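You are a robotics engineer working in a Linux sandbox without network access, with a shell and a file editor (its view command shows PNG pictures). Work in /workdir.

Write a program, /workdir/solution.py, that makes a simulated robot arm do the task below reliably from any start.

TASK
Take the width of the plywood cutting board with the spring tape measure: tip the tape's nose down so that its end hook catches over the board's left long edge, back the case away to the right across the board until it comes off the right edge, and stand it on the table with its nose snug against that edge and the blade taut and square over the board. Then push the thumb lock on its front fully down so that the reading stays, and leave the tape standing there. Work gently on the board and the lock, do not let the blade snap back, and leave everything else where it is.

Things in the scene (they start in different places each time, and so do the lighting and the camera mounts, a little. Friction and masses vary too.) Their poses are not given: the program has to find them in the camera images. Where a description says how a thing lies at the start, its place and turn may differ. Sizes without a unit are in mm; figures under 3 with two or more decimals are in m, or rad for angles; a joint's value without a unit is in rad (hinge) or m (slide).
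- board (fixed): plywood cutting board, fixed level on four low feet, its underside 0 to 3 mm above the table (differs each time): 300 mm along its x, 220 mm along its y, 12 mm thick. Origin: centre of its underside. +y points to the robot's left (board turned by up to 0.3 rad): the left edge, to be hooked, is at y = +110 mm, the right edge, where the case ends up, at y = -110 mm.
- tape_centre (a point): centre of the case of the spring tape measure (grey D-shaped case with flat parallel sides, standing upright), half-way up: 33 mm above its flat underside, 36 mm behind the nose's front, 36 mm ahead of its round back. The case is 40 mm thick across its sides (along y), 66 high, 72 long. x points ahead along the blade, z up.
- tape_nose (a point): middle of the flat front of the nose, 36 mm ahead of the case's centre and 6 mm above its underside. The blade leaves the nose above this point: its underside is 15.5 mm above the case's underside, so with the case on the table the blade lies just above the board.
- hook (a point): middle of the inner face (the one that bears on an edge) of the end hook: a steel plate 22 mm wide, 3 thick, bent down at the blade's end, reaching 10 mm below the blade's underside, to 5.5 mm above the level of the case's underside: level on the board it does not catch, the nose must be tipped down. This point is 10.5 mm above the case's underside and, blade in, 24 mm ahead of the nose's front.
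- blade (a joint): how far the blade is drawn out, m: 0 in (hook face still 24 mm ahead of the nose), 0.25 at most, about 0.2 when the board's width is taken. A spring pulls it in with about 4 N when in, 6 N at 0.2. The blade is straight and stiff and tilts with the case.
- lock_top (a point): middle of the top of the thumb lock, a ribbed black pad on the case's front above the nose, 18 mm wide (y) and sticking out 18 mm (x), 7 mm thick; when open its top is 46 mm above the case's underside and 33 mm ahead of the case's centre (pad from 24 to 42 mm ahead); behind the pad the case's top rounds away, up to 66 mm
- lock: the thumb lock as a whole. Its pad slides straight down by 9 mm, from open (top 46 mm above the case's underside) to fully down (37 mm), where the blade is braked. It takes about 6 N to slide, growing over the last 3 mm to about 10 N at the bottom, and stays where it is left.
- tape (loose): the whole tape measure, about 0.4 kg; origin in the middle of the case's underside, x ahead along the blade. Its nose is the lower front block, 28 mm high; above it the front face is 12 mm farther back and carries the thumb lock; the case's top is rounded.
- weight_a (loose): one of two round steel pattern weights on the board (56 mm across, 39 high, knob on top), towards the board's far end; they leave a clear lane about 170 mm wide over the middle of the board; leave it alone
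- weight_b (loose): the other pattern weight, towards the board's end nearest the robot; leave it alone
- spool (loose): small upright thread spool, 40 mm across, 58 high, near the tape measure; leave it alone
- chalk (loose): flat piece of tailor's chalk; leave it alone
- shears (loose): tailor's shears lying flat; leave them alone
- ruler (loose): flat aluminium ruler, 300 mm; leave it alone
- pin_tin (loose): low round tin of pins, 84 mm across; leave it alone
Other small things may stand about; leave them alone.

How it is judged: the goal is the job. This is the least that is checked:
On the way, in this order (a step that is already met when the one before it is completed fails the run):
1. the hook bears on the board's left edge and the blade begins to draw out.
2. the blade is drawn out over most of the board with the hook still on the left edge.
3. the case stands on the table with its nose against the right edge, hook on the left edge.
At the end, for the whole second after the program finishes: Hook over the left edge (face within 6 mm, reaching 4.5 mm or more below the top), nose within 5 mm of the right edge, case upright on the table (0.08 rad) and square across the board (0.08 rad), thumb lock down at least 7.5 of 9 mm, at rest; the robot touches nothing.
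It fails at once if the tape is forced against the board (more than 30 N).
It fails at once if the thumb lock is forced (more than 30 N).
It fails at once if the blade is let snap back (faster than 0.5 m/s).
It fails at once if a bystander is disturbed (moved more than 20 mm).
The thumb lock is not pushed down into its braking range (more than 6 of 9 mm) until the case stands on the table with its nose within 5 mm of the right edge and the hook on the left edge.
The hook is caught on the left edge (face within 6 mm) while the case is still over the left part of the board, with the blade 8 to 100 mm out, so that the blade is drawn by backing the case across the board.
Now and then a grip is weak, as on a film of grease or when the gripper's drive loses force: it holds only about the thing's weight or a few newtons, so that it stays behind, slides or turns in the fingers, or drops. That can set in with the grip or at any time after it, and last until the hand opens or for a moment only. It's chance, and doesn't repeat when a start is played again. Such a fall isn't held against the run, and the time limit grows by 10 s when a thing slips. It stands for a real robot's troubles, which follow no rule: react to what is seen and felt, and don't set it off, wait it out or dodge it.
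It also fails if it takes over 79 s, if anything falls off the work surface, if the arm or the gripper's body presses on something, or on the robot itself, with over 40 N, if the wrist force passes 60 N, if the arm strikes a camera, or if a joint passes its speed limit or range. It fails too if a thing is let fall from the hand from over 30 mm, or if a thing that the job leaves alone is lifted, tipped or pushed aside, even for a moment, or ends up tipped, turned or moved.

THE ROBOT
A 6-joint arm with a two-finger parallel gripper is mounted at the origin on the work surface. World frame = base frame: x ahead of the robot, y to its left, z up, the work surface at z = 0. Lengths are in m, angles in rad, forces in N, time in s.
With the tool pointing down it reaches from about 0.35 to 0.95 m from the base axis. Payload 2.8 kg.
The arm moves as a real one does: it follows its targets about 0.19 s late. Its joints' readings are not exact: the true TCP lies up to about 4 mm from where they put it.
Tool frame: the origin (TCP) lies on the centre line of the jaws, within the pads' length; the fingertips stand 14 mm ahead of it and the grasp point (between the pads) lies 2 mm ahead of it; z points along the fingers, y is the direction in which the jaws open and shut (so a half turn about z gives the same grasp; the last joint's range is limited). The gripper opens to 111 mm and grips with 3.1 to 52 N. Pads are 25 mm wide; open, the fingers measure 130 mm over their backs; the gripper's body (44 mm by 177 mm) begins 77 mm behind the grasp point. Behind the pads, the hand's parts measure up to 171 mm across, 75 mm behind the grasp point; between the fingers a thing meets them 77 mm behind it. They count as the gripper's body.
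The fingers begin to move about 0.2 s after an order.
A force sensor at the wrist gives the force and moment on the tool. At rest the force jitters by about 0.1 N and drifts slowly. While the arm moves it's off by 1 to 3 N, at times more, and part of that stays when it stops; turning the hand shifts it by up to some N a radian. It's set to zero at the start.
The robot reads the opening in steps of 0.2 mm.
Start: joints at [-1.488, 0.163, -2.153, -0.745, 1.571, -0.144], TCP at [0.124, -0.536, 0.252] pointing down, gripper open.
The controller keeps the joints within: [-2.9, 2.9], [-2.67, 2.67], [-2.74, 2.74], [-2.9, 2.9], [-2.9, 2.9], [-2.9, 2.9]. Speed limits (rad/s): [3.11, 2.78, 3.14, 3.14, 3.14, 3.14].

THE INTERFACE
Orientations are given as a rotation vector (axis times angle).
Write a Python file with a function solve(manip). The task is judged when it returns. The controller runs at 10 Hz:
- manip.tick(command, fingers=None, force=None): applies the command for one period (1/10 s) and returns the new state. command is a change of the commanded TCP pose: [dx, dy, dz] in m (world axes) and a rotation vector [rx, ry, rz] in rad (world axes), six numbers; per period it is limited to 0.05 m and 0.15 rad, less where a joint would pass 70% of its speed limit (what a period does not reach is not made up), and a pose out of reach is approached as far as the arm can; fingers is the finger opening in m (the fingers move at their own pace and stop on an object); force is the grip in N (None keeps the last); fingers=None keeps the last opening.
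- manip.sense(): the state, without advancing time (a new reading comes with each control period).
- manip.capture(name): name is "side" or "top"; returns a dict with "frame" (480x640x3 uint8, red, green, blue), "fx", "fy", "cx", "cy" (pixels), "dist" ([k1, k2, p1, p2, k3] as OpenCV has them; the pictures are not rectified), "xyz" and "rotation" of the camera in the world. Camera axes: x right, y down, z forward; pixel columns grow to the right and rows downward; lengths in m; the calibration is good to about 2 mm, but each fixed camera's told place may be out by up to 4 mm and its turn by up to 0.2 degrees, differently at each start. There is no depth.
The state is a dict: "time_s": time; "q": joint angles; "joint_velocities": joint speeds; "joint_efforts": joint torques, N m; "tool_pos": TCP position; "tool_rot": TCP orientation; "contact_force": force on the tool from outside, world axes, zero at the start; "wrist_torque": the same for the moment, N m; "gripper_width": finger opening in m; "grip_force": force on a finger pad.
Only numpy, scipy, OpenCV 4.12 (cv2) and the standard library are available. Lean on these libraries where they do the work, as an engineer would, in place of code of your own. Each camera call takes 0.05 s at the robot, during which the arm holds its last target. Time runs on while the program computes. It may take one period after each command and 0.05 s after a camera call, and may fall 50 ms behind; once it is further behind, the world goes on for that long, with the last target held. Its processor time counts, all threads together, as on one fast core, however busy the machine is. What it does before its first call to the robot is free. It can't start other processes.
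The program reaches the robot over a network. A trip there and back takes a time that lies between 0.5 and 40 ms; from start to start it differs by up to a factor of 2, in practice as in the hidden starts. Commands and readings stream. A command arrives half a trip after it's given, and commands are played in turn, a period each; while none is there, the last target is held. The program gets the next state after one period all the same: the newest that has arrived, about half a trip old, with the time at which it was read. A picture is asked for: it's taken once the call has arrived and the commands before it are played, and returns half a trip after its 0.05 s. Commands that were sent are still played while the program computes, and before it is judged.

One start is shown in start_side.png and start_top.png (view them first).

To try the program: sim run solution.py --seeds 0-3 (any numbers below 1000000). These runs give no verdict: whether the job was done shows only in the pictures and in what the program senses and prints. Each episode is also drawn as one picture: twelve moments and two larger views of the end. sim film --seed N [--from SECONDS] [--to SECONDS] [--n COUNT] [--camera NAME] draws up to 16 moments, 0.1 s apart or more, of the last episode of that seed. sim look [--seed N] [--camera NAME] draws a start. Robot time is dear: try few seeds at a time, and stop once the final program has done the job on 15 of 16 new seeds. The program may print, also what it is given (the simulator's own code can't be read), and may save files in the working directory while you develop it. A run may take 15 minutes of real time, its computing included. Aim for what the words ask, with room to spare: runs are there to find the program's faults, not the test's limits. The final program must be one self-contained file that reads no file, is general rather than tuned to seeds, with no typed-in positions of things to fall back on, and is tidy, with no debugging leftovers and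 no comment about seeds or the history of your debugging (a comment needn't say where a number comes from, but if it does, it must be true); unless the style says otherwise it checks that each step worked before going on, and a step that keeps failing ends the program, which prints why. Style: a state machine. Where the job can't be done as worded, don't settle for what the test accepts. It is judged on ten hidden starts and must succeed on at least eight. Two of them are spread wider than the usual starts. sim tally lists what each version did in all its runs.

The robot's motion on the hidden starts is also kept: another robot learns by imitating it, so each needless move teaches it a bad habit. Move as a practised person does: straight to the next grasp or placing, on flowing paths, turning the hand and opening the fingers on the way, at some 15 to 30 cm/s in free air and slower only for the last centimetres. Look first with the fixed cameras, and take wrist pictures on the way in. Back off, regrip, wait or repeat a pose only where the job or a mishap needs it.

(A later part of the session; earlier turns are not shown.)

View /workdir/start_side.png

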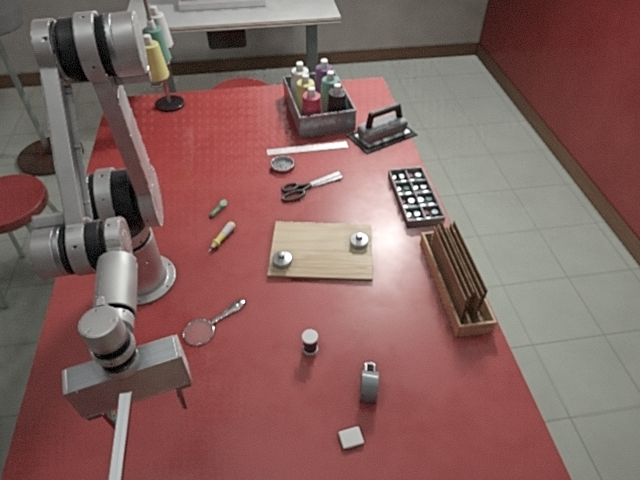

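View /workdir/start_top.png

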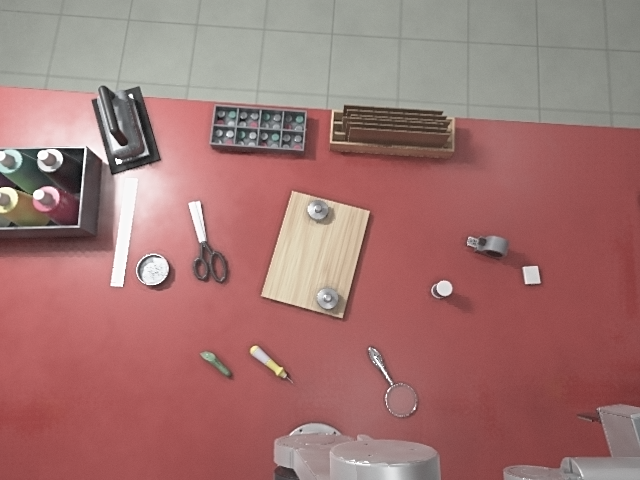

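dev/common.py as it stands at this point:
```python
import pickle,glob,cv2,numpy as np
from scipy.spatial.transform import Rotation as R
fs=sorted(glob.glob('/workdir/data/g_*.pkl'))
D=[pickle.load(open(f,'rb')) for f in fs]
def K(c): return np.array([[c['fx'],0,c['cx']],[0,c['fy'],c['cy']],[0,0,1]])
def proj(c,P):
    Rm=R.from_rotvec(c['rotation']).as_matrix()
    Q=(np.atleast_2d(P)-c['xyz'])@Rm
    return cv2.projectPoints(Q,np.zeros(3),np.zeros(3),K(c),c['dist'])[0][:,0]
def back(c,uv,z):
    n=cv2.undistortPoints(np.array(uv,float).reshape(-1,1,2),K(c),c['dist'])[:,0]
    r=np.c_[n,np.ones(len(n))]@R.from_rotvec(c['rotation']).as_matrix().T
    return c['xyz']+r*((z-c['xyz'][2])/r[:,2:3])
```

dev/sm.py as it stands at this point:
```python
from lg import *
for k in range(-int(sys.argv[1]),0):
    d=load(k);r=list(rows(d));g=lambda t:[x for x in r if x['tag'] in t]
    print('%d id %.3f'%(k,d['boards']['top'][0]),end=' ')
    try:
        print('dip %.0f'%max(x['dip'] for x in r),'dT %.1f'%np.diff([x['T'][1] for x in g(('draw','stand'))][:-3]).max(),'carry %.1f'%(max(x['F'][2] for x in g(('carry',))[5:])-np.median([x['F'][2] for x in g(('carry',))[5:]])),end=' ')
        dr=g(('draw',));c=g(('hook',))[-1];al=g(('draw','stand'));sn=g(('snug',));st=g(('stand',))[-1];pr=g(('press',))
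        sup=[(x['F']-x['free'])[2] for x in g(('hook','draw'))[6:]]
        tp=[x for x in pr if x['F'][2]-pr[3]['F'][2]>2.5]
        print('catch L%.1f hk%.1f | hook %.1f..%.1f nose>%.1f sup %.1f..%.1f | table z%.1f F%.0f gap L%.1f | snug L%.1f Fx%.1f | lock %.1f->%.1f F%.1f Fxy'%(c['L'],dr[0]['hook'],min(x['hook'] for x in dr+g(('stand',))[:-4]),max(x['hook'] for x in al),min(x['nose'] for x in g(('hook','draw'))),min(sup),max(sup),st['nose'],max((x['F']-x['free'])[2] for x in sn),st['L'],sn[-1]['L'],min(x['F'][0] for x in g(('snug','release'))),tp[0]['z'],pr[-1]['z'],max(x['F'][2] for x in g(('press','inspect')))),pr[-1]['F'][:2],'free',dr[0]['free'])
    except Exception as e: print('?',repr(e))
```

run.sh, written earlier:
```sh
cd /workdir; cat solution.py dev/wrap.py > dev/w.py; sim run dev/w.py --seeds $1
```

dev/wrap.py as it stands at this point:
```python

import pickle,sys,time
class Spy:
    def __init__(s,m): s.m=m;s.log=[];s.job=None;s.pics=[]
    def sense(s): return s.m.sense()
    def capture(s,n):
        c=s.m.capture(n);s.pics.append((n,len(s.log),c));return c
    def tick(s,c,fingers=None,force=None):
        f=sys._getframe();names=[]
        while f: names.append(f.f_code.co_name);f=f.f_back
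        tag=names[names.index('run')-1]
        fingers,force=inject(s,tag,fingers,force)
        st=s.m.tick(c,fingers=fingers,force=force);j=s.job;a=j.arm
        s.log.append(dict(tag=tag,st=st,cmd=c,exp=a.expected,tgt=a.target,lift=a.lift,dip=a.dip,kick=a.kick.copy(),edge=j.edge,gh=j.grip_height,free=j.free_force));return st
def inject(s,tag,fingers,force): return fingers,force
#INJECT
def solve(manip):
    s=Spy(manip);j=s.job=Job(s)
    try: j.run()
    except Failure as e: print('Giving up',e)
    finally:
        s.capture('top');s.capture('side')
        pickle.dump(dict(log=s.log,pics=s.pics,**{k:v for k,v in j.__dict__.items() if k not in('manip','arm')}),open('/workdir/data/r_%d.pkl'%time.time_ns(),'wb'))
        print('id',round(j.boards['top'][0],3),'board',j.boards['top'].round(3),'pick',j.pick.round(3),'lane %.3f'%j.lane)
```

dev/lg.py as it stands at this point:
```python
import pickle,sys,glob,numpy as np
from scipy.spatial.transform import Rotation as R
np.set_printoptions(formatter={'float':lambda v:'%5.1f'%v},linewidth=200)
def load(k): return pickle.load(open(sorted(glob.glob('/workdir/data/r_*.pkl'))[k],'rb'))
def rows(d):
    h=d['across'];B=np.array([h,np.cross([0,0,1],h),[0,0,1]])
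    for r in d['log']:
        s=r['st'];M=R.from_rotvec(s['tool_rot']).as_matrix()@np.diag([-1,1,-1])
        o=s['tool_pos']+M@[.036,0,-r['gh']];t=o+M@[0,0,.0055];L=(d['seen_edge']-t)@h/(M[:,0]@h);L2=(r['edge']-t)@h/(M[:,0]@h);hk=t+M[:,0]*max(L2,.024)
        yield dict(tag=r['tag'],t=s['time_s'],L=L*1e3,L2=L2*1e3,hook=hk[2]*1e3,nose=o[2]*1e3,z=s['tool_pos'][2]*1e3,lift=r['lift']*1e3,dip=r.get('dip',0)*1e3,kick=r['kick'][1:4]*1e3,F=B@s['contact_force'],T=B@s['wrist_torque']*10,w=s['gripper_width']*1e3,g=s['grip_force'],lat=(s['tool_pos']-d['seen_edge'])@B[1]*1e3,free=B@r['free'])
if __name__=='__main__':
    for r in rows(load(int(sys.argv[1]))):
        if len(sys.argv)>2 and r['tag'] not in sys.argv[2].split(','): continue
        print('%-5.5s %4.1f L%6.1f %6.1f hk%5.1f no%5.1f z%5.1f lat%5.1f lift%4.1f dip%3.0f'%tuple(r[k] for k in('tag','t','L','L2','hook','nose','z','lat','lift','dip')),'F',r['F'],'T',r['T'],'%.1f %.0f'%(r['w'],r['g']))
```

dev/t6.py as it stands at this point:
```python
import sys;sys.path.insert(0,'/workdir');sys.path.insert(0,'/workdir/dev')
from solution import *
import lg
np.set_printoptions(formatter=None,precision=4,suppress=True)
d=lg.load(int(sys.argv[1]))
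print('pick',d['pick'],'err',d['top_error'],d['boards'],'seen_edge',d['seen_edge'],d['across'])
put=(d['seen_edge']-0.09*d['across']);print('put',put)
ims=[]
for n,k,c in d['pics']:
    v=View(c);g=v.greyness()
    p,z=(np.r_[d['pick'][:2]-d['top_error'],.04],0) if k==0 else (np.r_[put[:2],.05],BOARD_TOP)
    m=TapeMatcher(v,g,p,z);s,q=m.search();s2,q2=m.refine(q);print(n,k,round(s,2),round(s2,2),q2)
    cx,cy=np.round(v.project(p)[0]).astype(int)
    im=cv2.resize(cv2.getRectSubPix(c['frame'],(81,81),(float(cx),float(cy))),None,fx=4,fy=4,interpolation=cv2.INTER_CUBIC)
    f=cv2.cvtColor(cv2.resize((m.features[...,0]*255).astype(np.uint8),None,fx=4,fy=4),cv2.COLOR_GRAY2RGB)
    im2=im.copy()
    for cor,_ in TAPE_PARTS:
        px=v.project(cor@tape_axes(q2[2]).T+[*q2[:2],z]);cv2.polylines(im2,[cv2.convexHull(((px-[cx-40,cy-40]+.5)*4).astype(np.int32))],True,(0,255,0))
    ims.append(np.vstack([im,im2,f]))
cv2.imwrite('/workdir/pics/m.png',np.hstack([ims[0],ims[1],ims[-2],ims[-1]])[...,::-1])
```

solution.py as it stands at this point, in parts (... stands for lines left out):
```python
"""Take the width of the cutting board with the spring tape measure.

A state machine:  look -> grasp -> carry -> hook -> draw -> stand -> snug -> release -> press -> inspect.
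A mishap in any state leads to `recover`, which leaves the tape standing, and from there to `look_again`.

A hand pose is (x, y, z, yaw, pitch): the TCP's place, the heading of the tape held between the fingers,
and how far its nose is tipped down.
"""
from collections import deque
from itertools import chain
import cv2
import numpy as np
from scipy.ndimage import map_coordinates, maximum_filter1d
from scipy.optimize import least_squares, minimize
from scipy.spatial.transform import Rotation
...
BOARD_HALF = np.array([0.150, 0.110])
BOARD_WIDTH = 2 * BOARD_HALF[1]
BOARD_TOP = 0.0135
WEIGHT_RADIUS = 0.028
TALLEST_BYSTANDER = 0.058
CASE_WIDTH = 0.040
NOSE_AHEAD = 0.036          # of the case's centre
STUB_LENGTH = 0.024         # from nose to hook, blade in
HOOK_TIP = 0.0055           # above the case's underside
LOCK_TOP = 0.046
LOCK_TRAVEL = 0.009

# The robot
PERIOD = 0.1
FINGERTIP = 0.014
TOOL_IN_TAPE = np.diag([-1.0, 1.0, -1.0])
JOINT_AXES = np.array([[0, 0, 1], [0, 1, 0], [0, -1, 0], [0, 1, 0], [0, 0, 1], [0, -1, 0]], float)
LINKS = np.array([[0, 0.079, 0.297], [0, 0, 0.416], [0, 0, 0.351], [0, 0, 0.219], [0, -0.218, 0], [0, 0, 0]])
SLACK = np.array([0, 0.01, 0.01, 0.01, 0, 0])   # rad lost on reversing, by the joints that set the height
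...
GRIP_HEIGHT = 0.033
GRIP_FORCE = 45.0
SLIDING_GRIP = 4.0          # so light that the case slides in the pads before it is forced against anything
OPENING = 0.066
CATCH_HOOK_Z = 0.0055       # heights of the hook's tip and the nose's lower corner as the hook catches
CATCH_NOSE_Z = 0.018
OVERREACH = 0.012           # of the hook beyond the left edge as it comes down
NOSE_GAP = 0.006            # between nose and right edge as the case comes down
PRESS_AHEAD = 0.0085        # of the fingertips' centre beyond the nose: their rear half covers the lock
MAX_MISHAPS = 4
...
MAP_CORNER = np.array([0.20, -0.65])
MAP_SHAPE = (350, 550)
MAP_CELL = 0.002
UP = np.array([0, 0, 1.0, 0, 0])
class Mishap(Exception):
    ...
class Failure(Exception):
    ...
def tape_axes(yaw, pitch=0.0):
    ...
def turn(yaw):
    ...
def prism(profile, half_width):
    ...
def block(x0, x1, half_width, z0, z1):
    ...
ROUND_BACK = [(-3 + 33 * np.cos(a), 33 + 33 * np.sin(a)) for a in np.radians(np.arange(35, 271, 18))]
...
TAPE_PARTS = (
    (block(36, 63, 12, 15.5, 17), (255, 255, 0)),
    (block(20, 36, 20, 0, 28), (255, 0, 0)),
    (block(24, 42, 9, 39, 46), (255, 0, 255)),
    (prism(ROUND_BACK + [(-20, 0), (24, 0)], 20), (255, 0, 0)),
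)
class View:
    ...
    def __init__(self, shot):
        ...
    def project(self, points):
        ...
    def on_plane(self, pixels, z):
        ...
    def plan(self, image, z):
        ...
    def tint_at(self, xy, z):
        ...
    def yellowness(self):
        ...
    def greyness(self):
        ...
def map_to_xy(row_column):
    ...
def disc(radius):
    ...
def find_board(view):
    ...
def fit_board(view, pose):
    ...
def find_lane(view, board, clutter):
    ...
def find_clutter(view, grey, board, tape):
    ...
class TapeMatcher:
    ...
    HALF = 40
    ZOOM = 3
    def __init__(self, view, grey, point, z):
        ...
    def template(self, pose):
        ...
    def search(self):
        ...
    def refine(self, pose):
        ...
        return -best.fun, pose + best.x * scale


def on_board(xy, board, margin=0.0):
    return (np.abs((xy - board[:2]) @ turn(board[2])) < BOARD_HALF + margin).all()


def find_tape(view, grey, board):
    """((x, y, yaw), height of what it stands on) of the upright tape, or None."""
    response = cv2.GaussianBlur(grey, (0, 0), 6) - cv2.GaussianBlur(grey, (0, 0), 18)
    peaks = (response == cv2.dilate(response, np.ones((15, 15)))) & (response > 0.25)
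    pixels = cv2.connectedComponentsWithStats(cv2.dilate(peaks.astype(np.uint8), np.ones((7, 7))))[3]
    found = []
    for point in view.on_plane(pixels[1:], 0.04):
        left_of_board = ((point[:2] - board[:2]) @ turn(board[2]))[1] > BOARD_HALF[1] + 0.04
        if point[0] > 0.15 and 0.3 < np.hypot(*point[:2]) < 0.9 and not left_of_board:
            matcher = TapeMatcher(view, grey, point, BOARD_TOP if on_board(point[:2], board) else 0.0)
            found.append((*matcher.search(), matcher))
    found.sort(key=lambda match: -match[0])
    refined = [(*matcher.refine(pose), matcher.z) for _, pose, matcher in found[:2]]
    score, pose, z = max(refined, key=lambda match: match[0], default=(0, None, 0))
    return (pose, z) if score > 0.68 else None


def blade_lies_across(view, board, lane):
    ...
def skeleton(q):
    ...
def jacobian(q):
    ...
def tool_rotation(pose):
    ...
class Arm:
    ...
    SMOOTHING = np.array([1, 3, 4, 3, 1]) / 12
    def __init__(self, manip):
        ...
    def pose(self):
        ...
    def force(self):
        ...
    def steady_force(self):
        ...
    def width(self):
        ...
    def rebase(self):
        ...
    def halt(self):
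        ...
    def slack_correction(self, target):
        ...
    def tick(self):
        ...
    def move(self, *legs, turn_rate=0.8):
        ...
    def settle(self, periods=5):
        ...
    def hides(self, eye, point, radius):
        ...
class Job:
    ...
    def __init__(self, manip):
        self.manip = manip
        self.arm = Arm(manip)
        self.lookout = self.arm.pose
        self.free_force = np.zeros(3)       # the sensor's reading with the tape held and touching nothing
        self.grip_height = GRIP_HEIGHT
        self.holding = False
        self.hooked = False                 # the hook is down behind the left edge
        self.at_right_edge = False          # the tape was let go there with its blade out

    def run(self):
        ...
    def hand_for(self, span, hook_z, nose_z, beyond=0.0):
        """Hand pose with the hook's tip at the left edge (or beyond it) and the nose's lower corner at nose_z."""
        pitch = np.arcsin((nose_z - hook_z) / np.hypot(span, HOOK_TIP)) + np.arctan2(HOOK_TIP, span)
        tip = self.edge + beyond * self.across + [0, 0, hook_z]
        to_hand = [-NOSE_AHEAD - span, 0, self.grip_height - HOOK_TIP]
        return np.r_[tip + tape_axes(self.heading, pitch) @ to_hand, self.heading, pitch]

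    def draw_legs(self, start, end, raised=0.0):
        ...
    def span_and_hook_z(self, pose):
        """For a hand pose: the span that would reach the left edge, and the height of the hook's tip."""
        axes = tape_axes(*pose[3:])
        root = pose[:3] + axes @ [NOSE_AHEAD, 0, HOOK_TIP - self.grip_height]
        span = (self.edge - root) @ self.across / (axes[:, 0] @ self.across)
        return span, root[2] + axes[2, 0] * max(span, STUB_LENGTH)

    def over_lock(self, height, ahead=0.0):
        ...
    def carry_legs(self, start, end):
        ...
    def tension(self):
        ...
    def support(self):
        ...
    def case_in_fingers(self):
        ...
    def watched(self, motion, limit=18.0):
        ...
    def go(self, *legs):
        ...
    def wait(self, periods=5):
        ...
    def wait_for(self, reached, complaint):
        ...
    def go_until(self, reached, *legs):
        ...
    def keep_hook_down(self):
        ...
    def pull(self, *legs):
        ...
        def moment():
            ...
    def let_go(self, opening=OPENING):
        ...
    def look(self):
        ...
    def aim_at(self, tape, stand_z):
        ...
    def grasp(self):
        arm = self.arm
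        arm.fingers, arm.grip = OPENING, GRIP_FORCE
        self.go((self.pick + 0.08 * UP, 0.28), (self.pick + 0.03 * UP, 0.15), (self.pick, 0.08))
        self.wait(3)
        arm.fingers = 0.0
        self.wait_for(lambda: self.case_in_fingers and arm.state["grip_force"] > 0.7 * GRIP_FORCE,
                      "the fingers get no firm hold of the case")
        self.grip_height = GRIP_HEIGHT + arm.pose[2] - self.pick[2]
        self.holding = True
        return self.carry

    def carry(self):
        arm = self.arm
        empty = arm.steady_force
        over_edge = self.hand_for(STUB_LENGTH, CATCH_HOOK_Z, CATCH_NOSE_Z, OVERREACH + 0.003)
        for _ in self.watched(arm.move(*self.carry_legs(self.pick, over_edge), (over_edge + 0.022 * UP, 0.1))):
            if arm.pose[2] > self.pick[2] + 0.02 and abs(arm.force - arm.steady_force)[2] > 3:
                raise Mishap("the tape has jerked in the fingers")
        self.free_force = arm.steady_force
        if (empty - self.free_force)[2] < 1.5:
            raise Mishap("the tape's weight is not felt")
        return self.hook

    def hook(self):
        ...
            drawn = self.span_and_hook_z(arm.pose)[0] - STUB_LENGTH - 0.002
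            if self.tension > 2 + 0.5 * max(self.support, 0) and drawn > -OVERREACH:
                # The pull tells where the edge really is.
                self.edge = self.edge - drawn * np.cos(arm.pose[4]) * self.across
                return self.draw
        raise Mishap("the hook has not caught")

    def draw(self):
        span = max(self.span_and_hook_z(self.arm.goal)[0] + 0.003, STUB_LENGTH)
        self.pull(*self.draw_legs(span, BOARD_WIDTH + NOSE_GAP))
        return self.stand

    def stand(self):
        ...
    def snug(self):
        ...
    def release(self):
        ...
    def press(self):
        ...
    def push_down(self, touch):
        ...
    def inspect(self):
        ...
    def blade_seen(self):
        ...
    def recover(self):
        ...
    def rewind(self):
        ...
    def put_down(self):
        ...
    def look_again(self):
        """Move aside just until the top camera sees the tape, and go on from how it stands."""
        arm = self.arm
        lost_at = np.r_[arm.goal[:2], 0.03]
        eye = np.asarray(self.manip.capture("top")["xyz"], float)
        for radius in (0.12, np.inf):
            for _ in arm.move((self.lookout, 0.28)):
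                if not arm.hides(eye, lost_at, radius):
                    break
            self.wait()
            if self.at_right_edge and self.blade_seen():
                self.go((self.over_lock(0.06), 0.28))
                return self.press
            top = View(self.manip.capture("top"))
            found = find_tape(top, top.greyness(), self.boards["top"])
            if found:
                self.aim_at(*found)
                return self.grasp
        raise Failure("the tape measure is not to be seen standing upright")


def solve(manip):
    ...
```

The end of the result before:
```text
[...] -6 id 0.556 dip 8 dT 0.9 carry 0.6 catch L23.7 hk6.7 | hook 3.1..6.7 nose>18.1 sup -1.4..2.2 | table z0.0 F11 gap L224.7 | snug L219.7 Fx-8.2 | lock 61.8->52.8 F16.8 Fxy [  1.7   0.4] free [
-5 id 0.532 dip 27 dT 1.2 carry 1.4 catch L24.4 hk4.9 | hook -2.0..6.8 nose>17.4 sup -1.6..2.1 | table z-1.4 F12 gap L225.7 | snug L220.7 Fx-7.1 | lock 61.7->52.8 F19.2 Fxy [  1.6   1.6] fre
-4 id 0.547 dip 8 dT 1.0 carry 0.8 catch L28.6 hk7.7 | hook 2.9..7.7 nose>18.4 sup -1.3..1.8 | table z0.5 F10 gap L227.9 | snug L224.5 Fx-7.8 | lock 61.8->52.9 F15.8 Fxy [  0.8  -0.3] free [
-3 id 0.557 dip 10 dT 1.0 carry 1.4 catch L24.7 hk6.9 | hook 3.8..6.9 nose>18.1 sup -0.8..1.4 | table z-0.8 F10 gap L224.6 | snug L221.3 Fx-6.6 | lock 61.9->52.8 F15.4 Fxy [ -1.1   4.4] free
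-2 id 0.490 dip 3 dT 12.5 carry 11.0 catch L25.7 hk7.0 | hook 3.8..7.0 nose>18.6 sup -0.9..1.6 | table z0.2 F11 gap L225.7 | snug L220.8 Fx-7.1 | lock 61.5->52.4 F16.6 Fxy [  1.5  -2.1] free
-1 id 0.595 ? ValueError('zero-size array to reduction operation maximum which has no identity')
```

```bash
cd /workdir && cp solution.py dev/v8.py && python3 - <<'E'
s=open('solution.py').read()
def rep(a,b):
    global s
    assert s.count(a)==1,a
    s=s.replace(a,b)
rep("look -> grasp -> carry -> hook -> draw -> stand -> snug -> release -> press -> inspect.","look -> grasp -> carry -> lower -> hook -> draw -> stand -> snug -> release -> press -> inspect.")
rep("HOOK_TIP = 0.0055           # above the case's underside\n","HOOK_TIP = 0.0055           # above the case's underside\nHOOK_THICKNESS = 0.003\n")
rep('''def find_tape(view, grey, board):
    """((x, y, yaw), height of what it stands on) of the upright tape, or None."""
''','''def find_tape(view, grey, board, left_at=None):
    """((x, y, yaw), height of what it stands on) of the upright tape, or None.

    A poorer likeness will do if it agrees with the hand pose at which the tape was left.
    """
    def merit(match):
        score, pose, _ = match
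        agrees = left_at is not None and np.hypot(*(pose[:2] - left_at[:2])) < 0.06 and np.cos(pose[2] - left_at[3]) > 0.9
        return score + 0.22 * agrees

''')
rep('''    found.sort(key=lambda match: -match[0])
    refined = [(*matcher.refine(pose), matcher.z) for _, pose, matcher in found[:2]]
    score, pose, z = max(refined, key=lambda match: match[0], default=(0, None, 0))
    return (pose, z) if score > 0.68 else None
''','''    refined = [(*matcher.refine(pose), matcher.z) for _, pose, matcher in sorted(found, key=merit)[-2:]]
    best = max(refined, key=merit, default=None)
    return best[1:] if best and merit(best) > 0.68 else None
''')
rep('''        self.grip_height = GRIP_HEIGHT
        self.holding = False
''','''        self.grip_height = GRIP_HEIGHT      # the TCP's place on the case: above its underside, ahead of its centre
        self.grip_ahead = 0.0
        self.holding = False
''')
rep("to_hand = [-NOSE_AHEAD - span, 0,","to_hand = [self.grip_ahead - NOSE_AHEAD - span, 0,")
rep("axes @ [NOSE_AHEAD, 0, HOOK_TIP","axes @ [NOSE_AHEAD - self.grip_ahead, 0, HOOK_TIP")
rep('''        self.grip_height = GRIP_HEIGHT + arm.pose[2] - self.pick[2]
''','''        self.grip_height, self.grip_ahead = GRIP_HEIGHT + arm.pose[2] - self.pick[2], 0.0
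''')
a=s.index("        return self.hook\n");b=s.index("    def draw(self):")
s=s[:a]+'''        return self.lower

    def lower(self):
        """Lower the hook behind the left edge until it touches the table, which tells where the case is held."""
        arm = self.arm
        beyond_edge = self.hand_for(STUB_LENGTH, CATCH_HOOK_Z, CATCH_NOSE_Z, OVERREACH)
        for _ in self.watched(arm.move((beyond_edge + 0.012 * UP, 0.04), (beyond_edge + 0.002 * UP, 0.016))):
            if self.support > 3:
                raise Mishap("the tape meets the board too early")
        self.free_force = arm.steady_force
        if not self.go_until(lambda: self.support > 2, (beyond_edge - 0.014 * UP, 0.007)):
            raise Mishap("the table is not felt under the hook")
        pitch = arm.pose[4]
        self.grip_ahead = HOOK_THICKNESS - self.span_and_hook_z(arm.pose)[1] / np.sin(pitch)
        # The error that put the hand off the case's centre has put the edge off in the same way.
        self.edge = self.edge - self.grip_ahead * np.cos(pitch) * self.across
        return self.hook

    def hook(self):
        arm = self.arm
        self.hooked = arm.exact = True
        off_table = self.hand_for(STUB_LENGTH, CATCH_HOOK_Z, CATCH_NOSE_Z, OVERREACH - 0.002)
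        for _ in self.watched(arm.move((off_table, 0.02), *self.draw_legs(STUB_LENGTH, 0.045), turn_rate=0.3)):
            self.keep_hook_down()
            drawn = self.span_and_hook_z(arm.pose)[0] - STUB_LENGTH - 0.002
            if drawn < -OVERREACH:
                continue
            if self.support > 5:
                raise Mishap("the tape drags on the board")
            if self.tension > 2 + 0.5 * max(self.support, 0):
                # The pull tells where the edge really is.
                self.edge = self.edge - drawn * np.cos(arm.pose[4]) * self.across
                return self.draw
        raise Mishap("the hook has not caught")

'''+s[b:]
rep('''        lost_at = np.r_[arm.goal[:2], 0.03]
''','''        left_at = arm.goal
''')
rep("arm.hides(eye, lost_at, radius)","arm.hides(eye, np.r_[left_at[:2], GRIP_HEIGHT], radius)")
rep('find_tape(top, top.greyness(), self.boards["top"])','find_tape(top, top.greyness(), self.boards["top"], left_at)')
open('solution.py','w').write(s)
w=open('dev/wrap.py').read().replace("gh=j.grip_height,","gh=j.grip_height,ga=j.grip_ahead,").replace("'lane %.3f'%j.lane","'lane %.3f'%j.lane,'ahead %.1f'%(j.grip_ahead*1e3)");open('dev/wrap.py','w').write(w)
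w=open('dev/lg.py').read().replace("M@[.036,0,","M@[.036-r.get('ga',0),0,");open('dev/lg.py','w').write(w)
E
python3 - <<'E'
import sys;sys.path[:0]=['/workdir','/workdir/dev']
from solution import *
import lg
d=lg.load(-1)
for n,k,c in d['pics'][2:-1]:
    v=View(c);print(k,find_tape(v,v.greyness(),d['boards']['top'],np.r_[(d['seen_edge']-.09*d['across'])[:2],.12,d['heading'],0]))
from common import D
for x in D:
    t=View(x['top']);b=fit_board(t,find_board(t));print(find_tape(t,t.greyness(),b)[0].round(2),end=' ')
E
bash dev/run.sh 103; python3 dev/sm.py 1; python3 dev/lg.py -1 lower,hook,draw | head -60
```

```text
117 None
134 (array([  0.6,   0.1,   1.8]), 0.0135)
154 (array([  0.6,   0.1,   1.8]), 0.0135)
154 (array([  0.6,   0.1,   1.8]), 0.0135)
[  0.5  -0.3   1.5] [  0.6  -0.3   1.2] [  0.5  -0.4   1.4] [  0.5  -0.2   2.2] [  0.4  -0.3   1.3] [  0.5  -0.3   1.9] [  0.7  -0.2   2.2] [  0.4  -0.2   1.8] [  0.6  -0.3   1.8] [  0.5  -0.4   1.5] [  0.4  -0.4   1.8] [  0.4  -0.2   2.1] [  0.5  -0.2   1.7] [  0.5  -0.3   1.5] [  0.4  -0.3   1.6] [  0.6  -0.2   2.3] [  0.6  -0.3   2.0] [  0.3  -0.3   0.8] [  0.4  -0.3   1.7] [  0.4  -0.2   1.2] seed 103: ran (22.9 s, 0.27 s of it while the program computed)
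  peaks (forces smoothed over 0.04 s; joint_speed as a share of its limit): {'wrist_N': 16.84, 'joint_speed': 0.3}
  printed:
    The tape stands locked at the right edge, its blade across the board.
    id 0.595 board [0.595 0.034 0.213] pick [ 0.477 -0.41   0.033  1.167  0.   ] lane 0.006 ahead 6.0
seed 103 drawn, picture: /workdir/pics/film_48_103.png
1 run
-1 id 0.595 dip 14 dT 0.9 carry 1.0 catch L36.1 hk9.6 | hook 2.3..9.6 nose>14.3 sup -1.6..1.5 | table z-0.2 F11 gap L234.8 | snug L229.8 Fx-7.2 | lock 61.9->53.3 F16.0 Fxy [  1.1   2.2] free [ -0.2   0.1  -4.4]
lower  6.0 L  63.3   63.3 hk 27.7 no 63.3 z112.9 lat 22.4 lift 0.0 dip  0 F [  0.2  -0.0  -4.7] T [ -0.7 -10.2   0.0] 39.8 45
lower  6.1 L  40.6   40.6 hk 33.8 no 56.1 z105.8 lat 14.6 lift 0.0 dip  0 F [  0.6  -0.6  -4.1] T [ -0.6 -10.9   0.1] 39.8 45
lower  6.2 L  22.3   22.3 hk 38.4 no 50.4 z100.2 lat  8.5 lift 0.0 dip  0 F [  1.3   0.3  -4.5] T [ -0.3 -11.2  -0.0] 39.8 45
lower  6.3 L  11.5   11.5 hk 32.8 no 45.1 z 94.9 lat  3.8 lift 0.0 dip  0 F [  0.9  -0.3  -4.4] T [ -0.5 -11.1   0.4] 39.8 45
lower  6.4 L   7.9    7.9 hk 26.6 no 39.0 z 88.9 lat  2.0 lift 0.0 dip  0 F [  0.4  -0.7  -4.7] T [ -0.4 -10.9   0.2] 39.8 45
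lower  6.5 L   8.2    8.2 hk 20.5 no 33.0 z 82.9 lat  2.5 lift 0.0 dip  0 F [ -0.1  -0.5  -4.7] T [ -0.2 -10.7  -0.0] 39.8 45
lower  6.6 L   8.5    8.5 hk 17.4 no 29.9 z 79.8 lat  1.9 lift 0.0 dip  0 F [ -0.2   0.1  -4.6] T [ -0.1 -10.7   0.1] 39.8 45
lower  6.7 L   8.4    8.4 hk 15.9 no 28.4 z 78.3 lat  1.0 lift 0.0 dip  0 F [ -0.3   0.0  -4.2] T [ -0.2 -10.7   0.1] 39.8 45
lower  6.8 L   8.4    8.4 hk 14.4 no 27.0 z 76.8 lat  0.5 lift 0.0 dip  0 F [ -0.3   0.1  -4.3] T [ -0.1 -10.6  -0.0] 39.8 45
lower  6.9 L   8.3    8.3 hk 12.9 no 25.5 z 75.3 lat  0.3 lift 0.0 dip  0 F [ -0.0   0.0  -4.4] T [ -0.1 -10.6  -0.0] 39.8 45
lower  7.0 L   8.3    8.3 hk 11.3 no 23.9 z 73.8 lat  0.2 lift 0.0 dip  0 F [ -0.0  -0.0  -4.4] T [ -0.1 -10.7   0.1] 39.8 45
lower  7.1 L   8.3    8.3 hk  9.8 no 22.3 z 72.2 lat  0.2 lift 0.0 dip  0 F [  0.1  -0.1  -4.4] T [  0.1 -10.8   0.1] 39.8 45
lower  7.2 L   8.3    8.3 hk  8.5 no 21.0 z 70.9 lat  0.2 lift 0.0 dip  0 F [  0.1   0.0  -4.2] T [ -0.1 -10.7   0.1] 39.8 45
lower  7.3 L   8.3    8.3 hk  7.5 no 20.0 z 69.9 lat  0.1 lift 0.0 dip  0 F [ -0.2  -0.2  -4.4] T [ -0.3 -10.8  -0.2] 39.8 45
lower  7.4 L   8.3    8.3 hk  6.7 no 19.3 z 69.2 lat  0.1 lift 0.0 dip  0 F [ -0.0  -0.2  -4.4] T [ -0.1 -10.8   0.1] 39.8 45
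lower  7.5 L   8.3    8.3 hk  6.1 no 18.6 z 68.5 lat  0.0 lift 0.0 dip  0 F [  0.1  -0.1  -4.3] T [ -0.2 -10.8   0.0] 39.8 45
lower  7.6 L   8.3    8.3 hk  5.4 no 17.9 z 67.8 lat  0.0 lift 0.0 dip  0 F [ -0.2  -0.0  -4.2] T [ -0.2 -10.7   0.0] 39.8 45
lower  7.7 L   8.3    8.3 hk  4.7 no 17.2 z 67.1 lat  0.0 lift 0.0 dip  0 F [ -0.2  -0.0  -4.4] T [ -0.2 -10.9  -0.0] 39.8 45
lower  7.8 L   8.3    8.3 hk  3.9 no 16.5 z 66.4 lat  0.0 lift 0.0 dip  0 F [ -0.1  -0.1  -4.3] T [ -0.0 -10.7   0.0] 39.8 45
lower  7.9 L   8.3    8.3 hk  3.2 no 15.7 z 65.6 lat  0.0 lift 0.0 dip  0 F [  0.0   0.0  -4.3] T [ -0.2 -10.8  -0.0] 39.8 45
lower  8.0 L   8.3    8.3 hk  2.5 no 15.0 z 64.9 lat  0.0 lift 0.0 dip  0 F [ -0.1  -0.1  -4.4] T [ -0.2 -10.7   0.0] 39.8 45
lower  8.1 L   8.3    8.3 hk  1.8 no 14.4 z 64.2 lat  0.0 lift 0.0 dip  0 F [ -0.2   0.0  -4.4] T [ -0.1 -10.8   0.1] 39.8 45
lower  8.2 L   8.3    8.3 hk  1.1 no 13.7 z 63.5 lat  0.0 lift 0.0 dip  0 F [ -0.0   0.1  -4.2] T [ -0.1 -10.7  -0.0] 39.8 45
lower  8.3 L   8.3    8.3 hk  0.4 no 13.0 z 62.9 lat  0.0 lift 0.0 dip  0 F [ -0.2   0.0  -4.4] T [ -0.2 -10.6  -0.1] 39.8 45
lower  8.4 L   8.3    8.3 hk -0.3 no 12.3 z 62.2 lat  0.0 lift 0.0 dip  0 F [ -0.1   0.2  -4.2] T [ -0.1 -10.7  -0.1] 39.8 45
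lower  8.5 L   8.3    8.3 hk -1.0 no 11.6 z 61.5 lat  0.0 lift 0.0 dip  0 F [ -0.1  -0.1  -4.3] T [ -0.1 -10.7  -0.0] 39.8 45
lower  8.6 L   8.3    8.3 hk -1.7 no 10.9 z 60.8 lat  0.0 lift 0.0 dip  0 F [ -0.1  -0.0  -4.2] T [ -0.1 -10.7   0.1] 39.8 45
lower  8.7 L   8.5    8.5 hk -2.1 no 10.5 z 60.4 lat -0.2 lift 0.0 dip  0 F [  0.1   0.6  -1.5] T [  0.7  -7.9  -0.6] 39.8 45
hook   8.8 L  14.7    8.7 hk  1.8 no 14.4 z 60.1 lat -0.4 lift 0.0 dip  0 F [  0.2   0.9   1.8] T [  1.6  -4.0  -1.0] 39.8 45
hook   8.9 L  14.7    8.7 hk  1.8 no 14.3 z 60.1 lat -0.4 lift 0.5 dip  0 F [  0.2   0.8   2.1] T [  1.5  -4.0  -1.0] 39.8 45
hook   9.0 L  14.7    8.7 hk  1.8 no 14.4 z 60.2 lat -0.4 lift 1.0 dip  0 F [  0.5   1.1   0.5] T [  1.7  -6.5  -1.2] 39.8 45
hook   9.1 L  14.8    8.8 hk  2.6 no 15.2 z 60.9 lat  0.2 lift 1.3 dip  0 F [  0.1  -0.1  -4.5] T [ -0.1 -11.0  -0.2] 39.8 45
hook   9.2 L  14.9    8.9 hk  4.8 no 17.4 z 63.1 lat  0.9 lift 1.3 dip  0 F [  0.2   0.0  -4.7] T [  0.1 -10.8  -0.1] 39.8 45
hook   9.3 L  14.9    8.9 hk  7.1 no 19.7 z 65.4 lat  0.9 lift 1.1 dip  0 F [  0.1  -0.2  -3.9] T [ -0.1 -10.6   0.2] 39.8 45
hook   9.4 L  15.0    9.0 hk  7.2 no 19.7 z 65.5 lat  1.6 lift 0.8 dip  0 F [  0.2   0.1  -4.6] T [ -0.3 -10.7   0.1] 39.8 45
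hook   9.5 L  16.9   10.8 hk  7.3 no 19.8 z 65.5 lat  1.9 lift 0.6 dip  0 F [  0.2   0.2  -4.8] T [ -0.0 -11.1  -0.1] 39.8 45
hook   9.6 L  20.9   14.9 hk  8.4 no 20.9 z 66.6 lat  1.0 lift 0.4 dip  0 F [  0.0   0.3  -4.0] T [ -0.3 -10.7   0.1] 39.8 45
hook   9.7 L  25.1   19.0 hk  7.4 no 19.9 z 65.6 lat  1.1 lift 0.1 dip  0 F [  0.4   0.1  -4.2] T [ -0.0 -10.7  -0.0] 39.8 45
hook   9.8 L  28.0   22.0 hk  6.7 no 19.1 z 64.8 lat  1.3 lift-0.1 dip  0 F [  0.0   0.3  -4.1] T [ -0.1 -10.6  -0.1] 39.8 45
hook   9.9 L  30.1   24.2 hk  6.7 no 18.9 z 64.7 lat  1.0 lift-0.2 dip  0 F [  0.2  -0.3  -4.1] T [ -0.2 -10.4   0.0] 39.8 45
hook  10.0 L  31.6   25.8 hk  5.0 no 17.9 z 63.7 lat  1.3 lift-0.3 dip  0 F [  0.0  -0.4  -4.1] T [ -0.2 -10.3  -0.1] 39.8 45
hook  10.1 L  32.9   27.2 hk  3.4 no 16.6 z 62.4 lat  1.7 lift-0.2 dip  0 F [  0.2  -0.1  -4.6] T [ -0.2 -10.3   0.0] 39.8 45
hook  10.2 L  34.0   28.4 hk  3.7 no 17.1 z 62.8 lat  1.5 lift 0.0 dip  0 F [  0.0   0.2  -4.4] T [ -0.2  -9.8  -0.1] 39.8 45
hook  10.3 L  35.0   29.5 hk  5.3 no 18.7 z 64.4 lat  0.7 lift 0.2 dip  0 F [ -0.1  -0.1  -4.1] T [ -0.2  -9.4   0.1] 39.8 45
hook  10.4 L  35.9   30.5 hk  6.4 no 19.8 z 65.5 lat  0.3 lift 0.2 dip  0 F [  0.8  -0.2  -4.7] T [ -0.2 -10.9  -0.1] 39.8 45
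hook  10.5 L  36.1   30.8 hk  7.0 no 19.9 z 65.4 lat  0.2 lift 0.1 dip  0 F [  4.2  -0.5  -5.6] T [ -0.3 -18.7   0.1] 39.8 45
draw  10.6 L  37.3   27.4 hk  9.6 no 19.9 z 65.3 lat  0.2 lift-0.1 dip  0 F [  5.1   0.3  -4.5] T [  0.5 -18.8  -0.4] 39.8 45
draw  10.7 L  38.9   29.1 hk  9.4 no 20.0 z 65.2 lat  0.1 lift-0.3 dip  0 F [  5.7   0.9  -3.3] T [  1.4 -19.5  -0.6] 39.8 45
draw  10.8 L  40.7   31.0 hk  8.9 no 20.1 z 65.2 lat -0.1 lift-0.4 dip  0 F [  5.7   0.7  -3.1] T [  0.7 -19.3  -0.5] 39.8 45
draw  10.9 L  42.8   33.2 hk  8.2 no 20.0 z 65.0 lat -0.2 lift-0.6 dip  0 F [  5.7  -0.1  -3.0] T [  0.0 -19.1  -0.1] 39.8 45
draw  11.0 L  44.9   35.3 hk  7.3 no 19.7 z 64.6 lat -0.2 lift-0.7 dip  0 F [  5.4   0.2  -2.9] T [ -0.3 -19.1  -0.0] 39.8 45
draw  11.1 L  46.9   37.4 hk  6.5 no 19.4 z 64.1 lat -0.1 lift-0.9 dip  0 F [  5.4  -0.3  -2.9] T [ -0.3 -19.0  -0.1] 39.8 45
draw  11.2 L  48.9   39.5 hk  6.0 no 19.2 z 63.7 lat -0.1 lift-1.0 dip  0 F [  5.6  -0.0  -3.1] T [ -0.2 -18.8  -0.1] 39.8 45
draw  11.3 L  51.0   41.7 hk  5.8 no 19.2 z 63.4 lat -0.1 lift-1.0 dip  0 F [  5.4  -0.1  -3.2] T [ -0.1 -18.7  -0.1] 39.8 45
draw  11.4 L  53.3   44.1 hk  5.6 no 19.2 z 63.2 lat -0.1 lift-1.0 dip  0 F [  6.0   0.1  -3.0] T [  0.0 -18.5  -0.1] 39.8 45
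draw  11.5 L  55.7   46.6 hk  5.5 no 19.2 z 63.0 lat -0.1 lift-1.1 dip  0 F [  5.4  -0.2  -3.5] T [  0.0 -18.3  -0.1] 39.8 45
draw  11.6 L  58.2   49.2 hk  5.4 no 19.3 z 62.8 lat -0.1 lift-1.1 dip  0 F [  5.7   0.2  -3.4] T [ -0.2 -18.1  -0.0] 39.8 45
draw  11.7 L  60.9   52.0 hk  5.3 no 19.4 z 62.6 lat -0.1 lift-1.1 dip  0 F [  5.4   0.0  -3.2] T [ -0.2 -17.9  -0.0] 39.8 45
draw  11.8 L  63.9   55.0 hk  5.3 no 19.5 z 62.5 lat -0.1 lift-1.1 dip  0 F [  5.2   0.2  -3.0] T [ -0.2 -17.7  -0.1] 39.8 45
draw  11.9 L  67.1   58.2 hk  5.2 no 19.6 z 62.3 lat -0.1 lift-1.1 dip  0 F [  5.1  -0.5  -3.4] T [ -0.2 -17.6  -0.2] 39.8 45
Exception ignored on flushing sys.stdout:
BrokenPipeError: [Errno 32] Broken pipe
```

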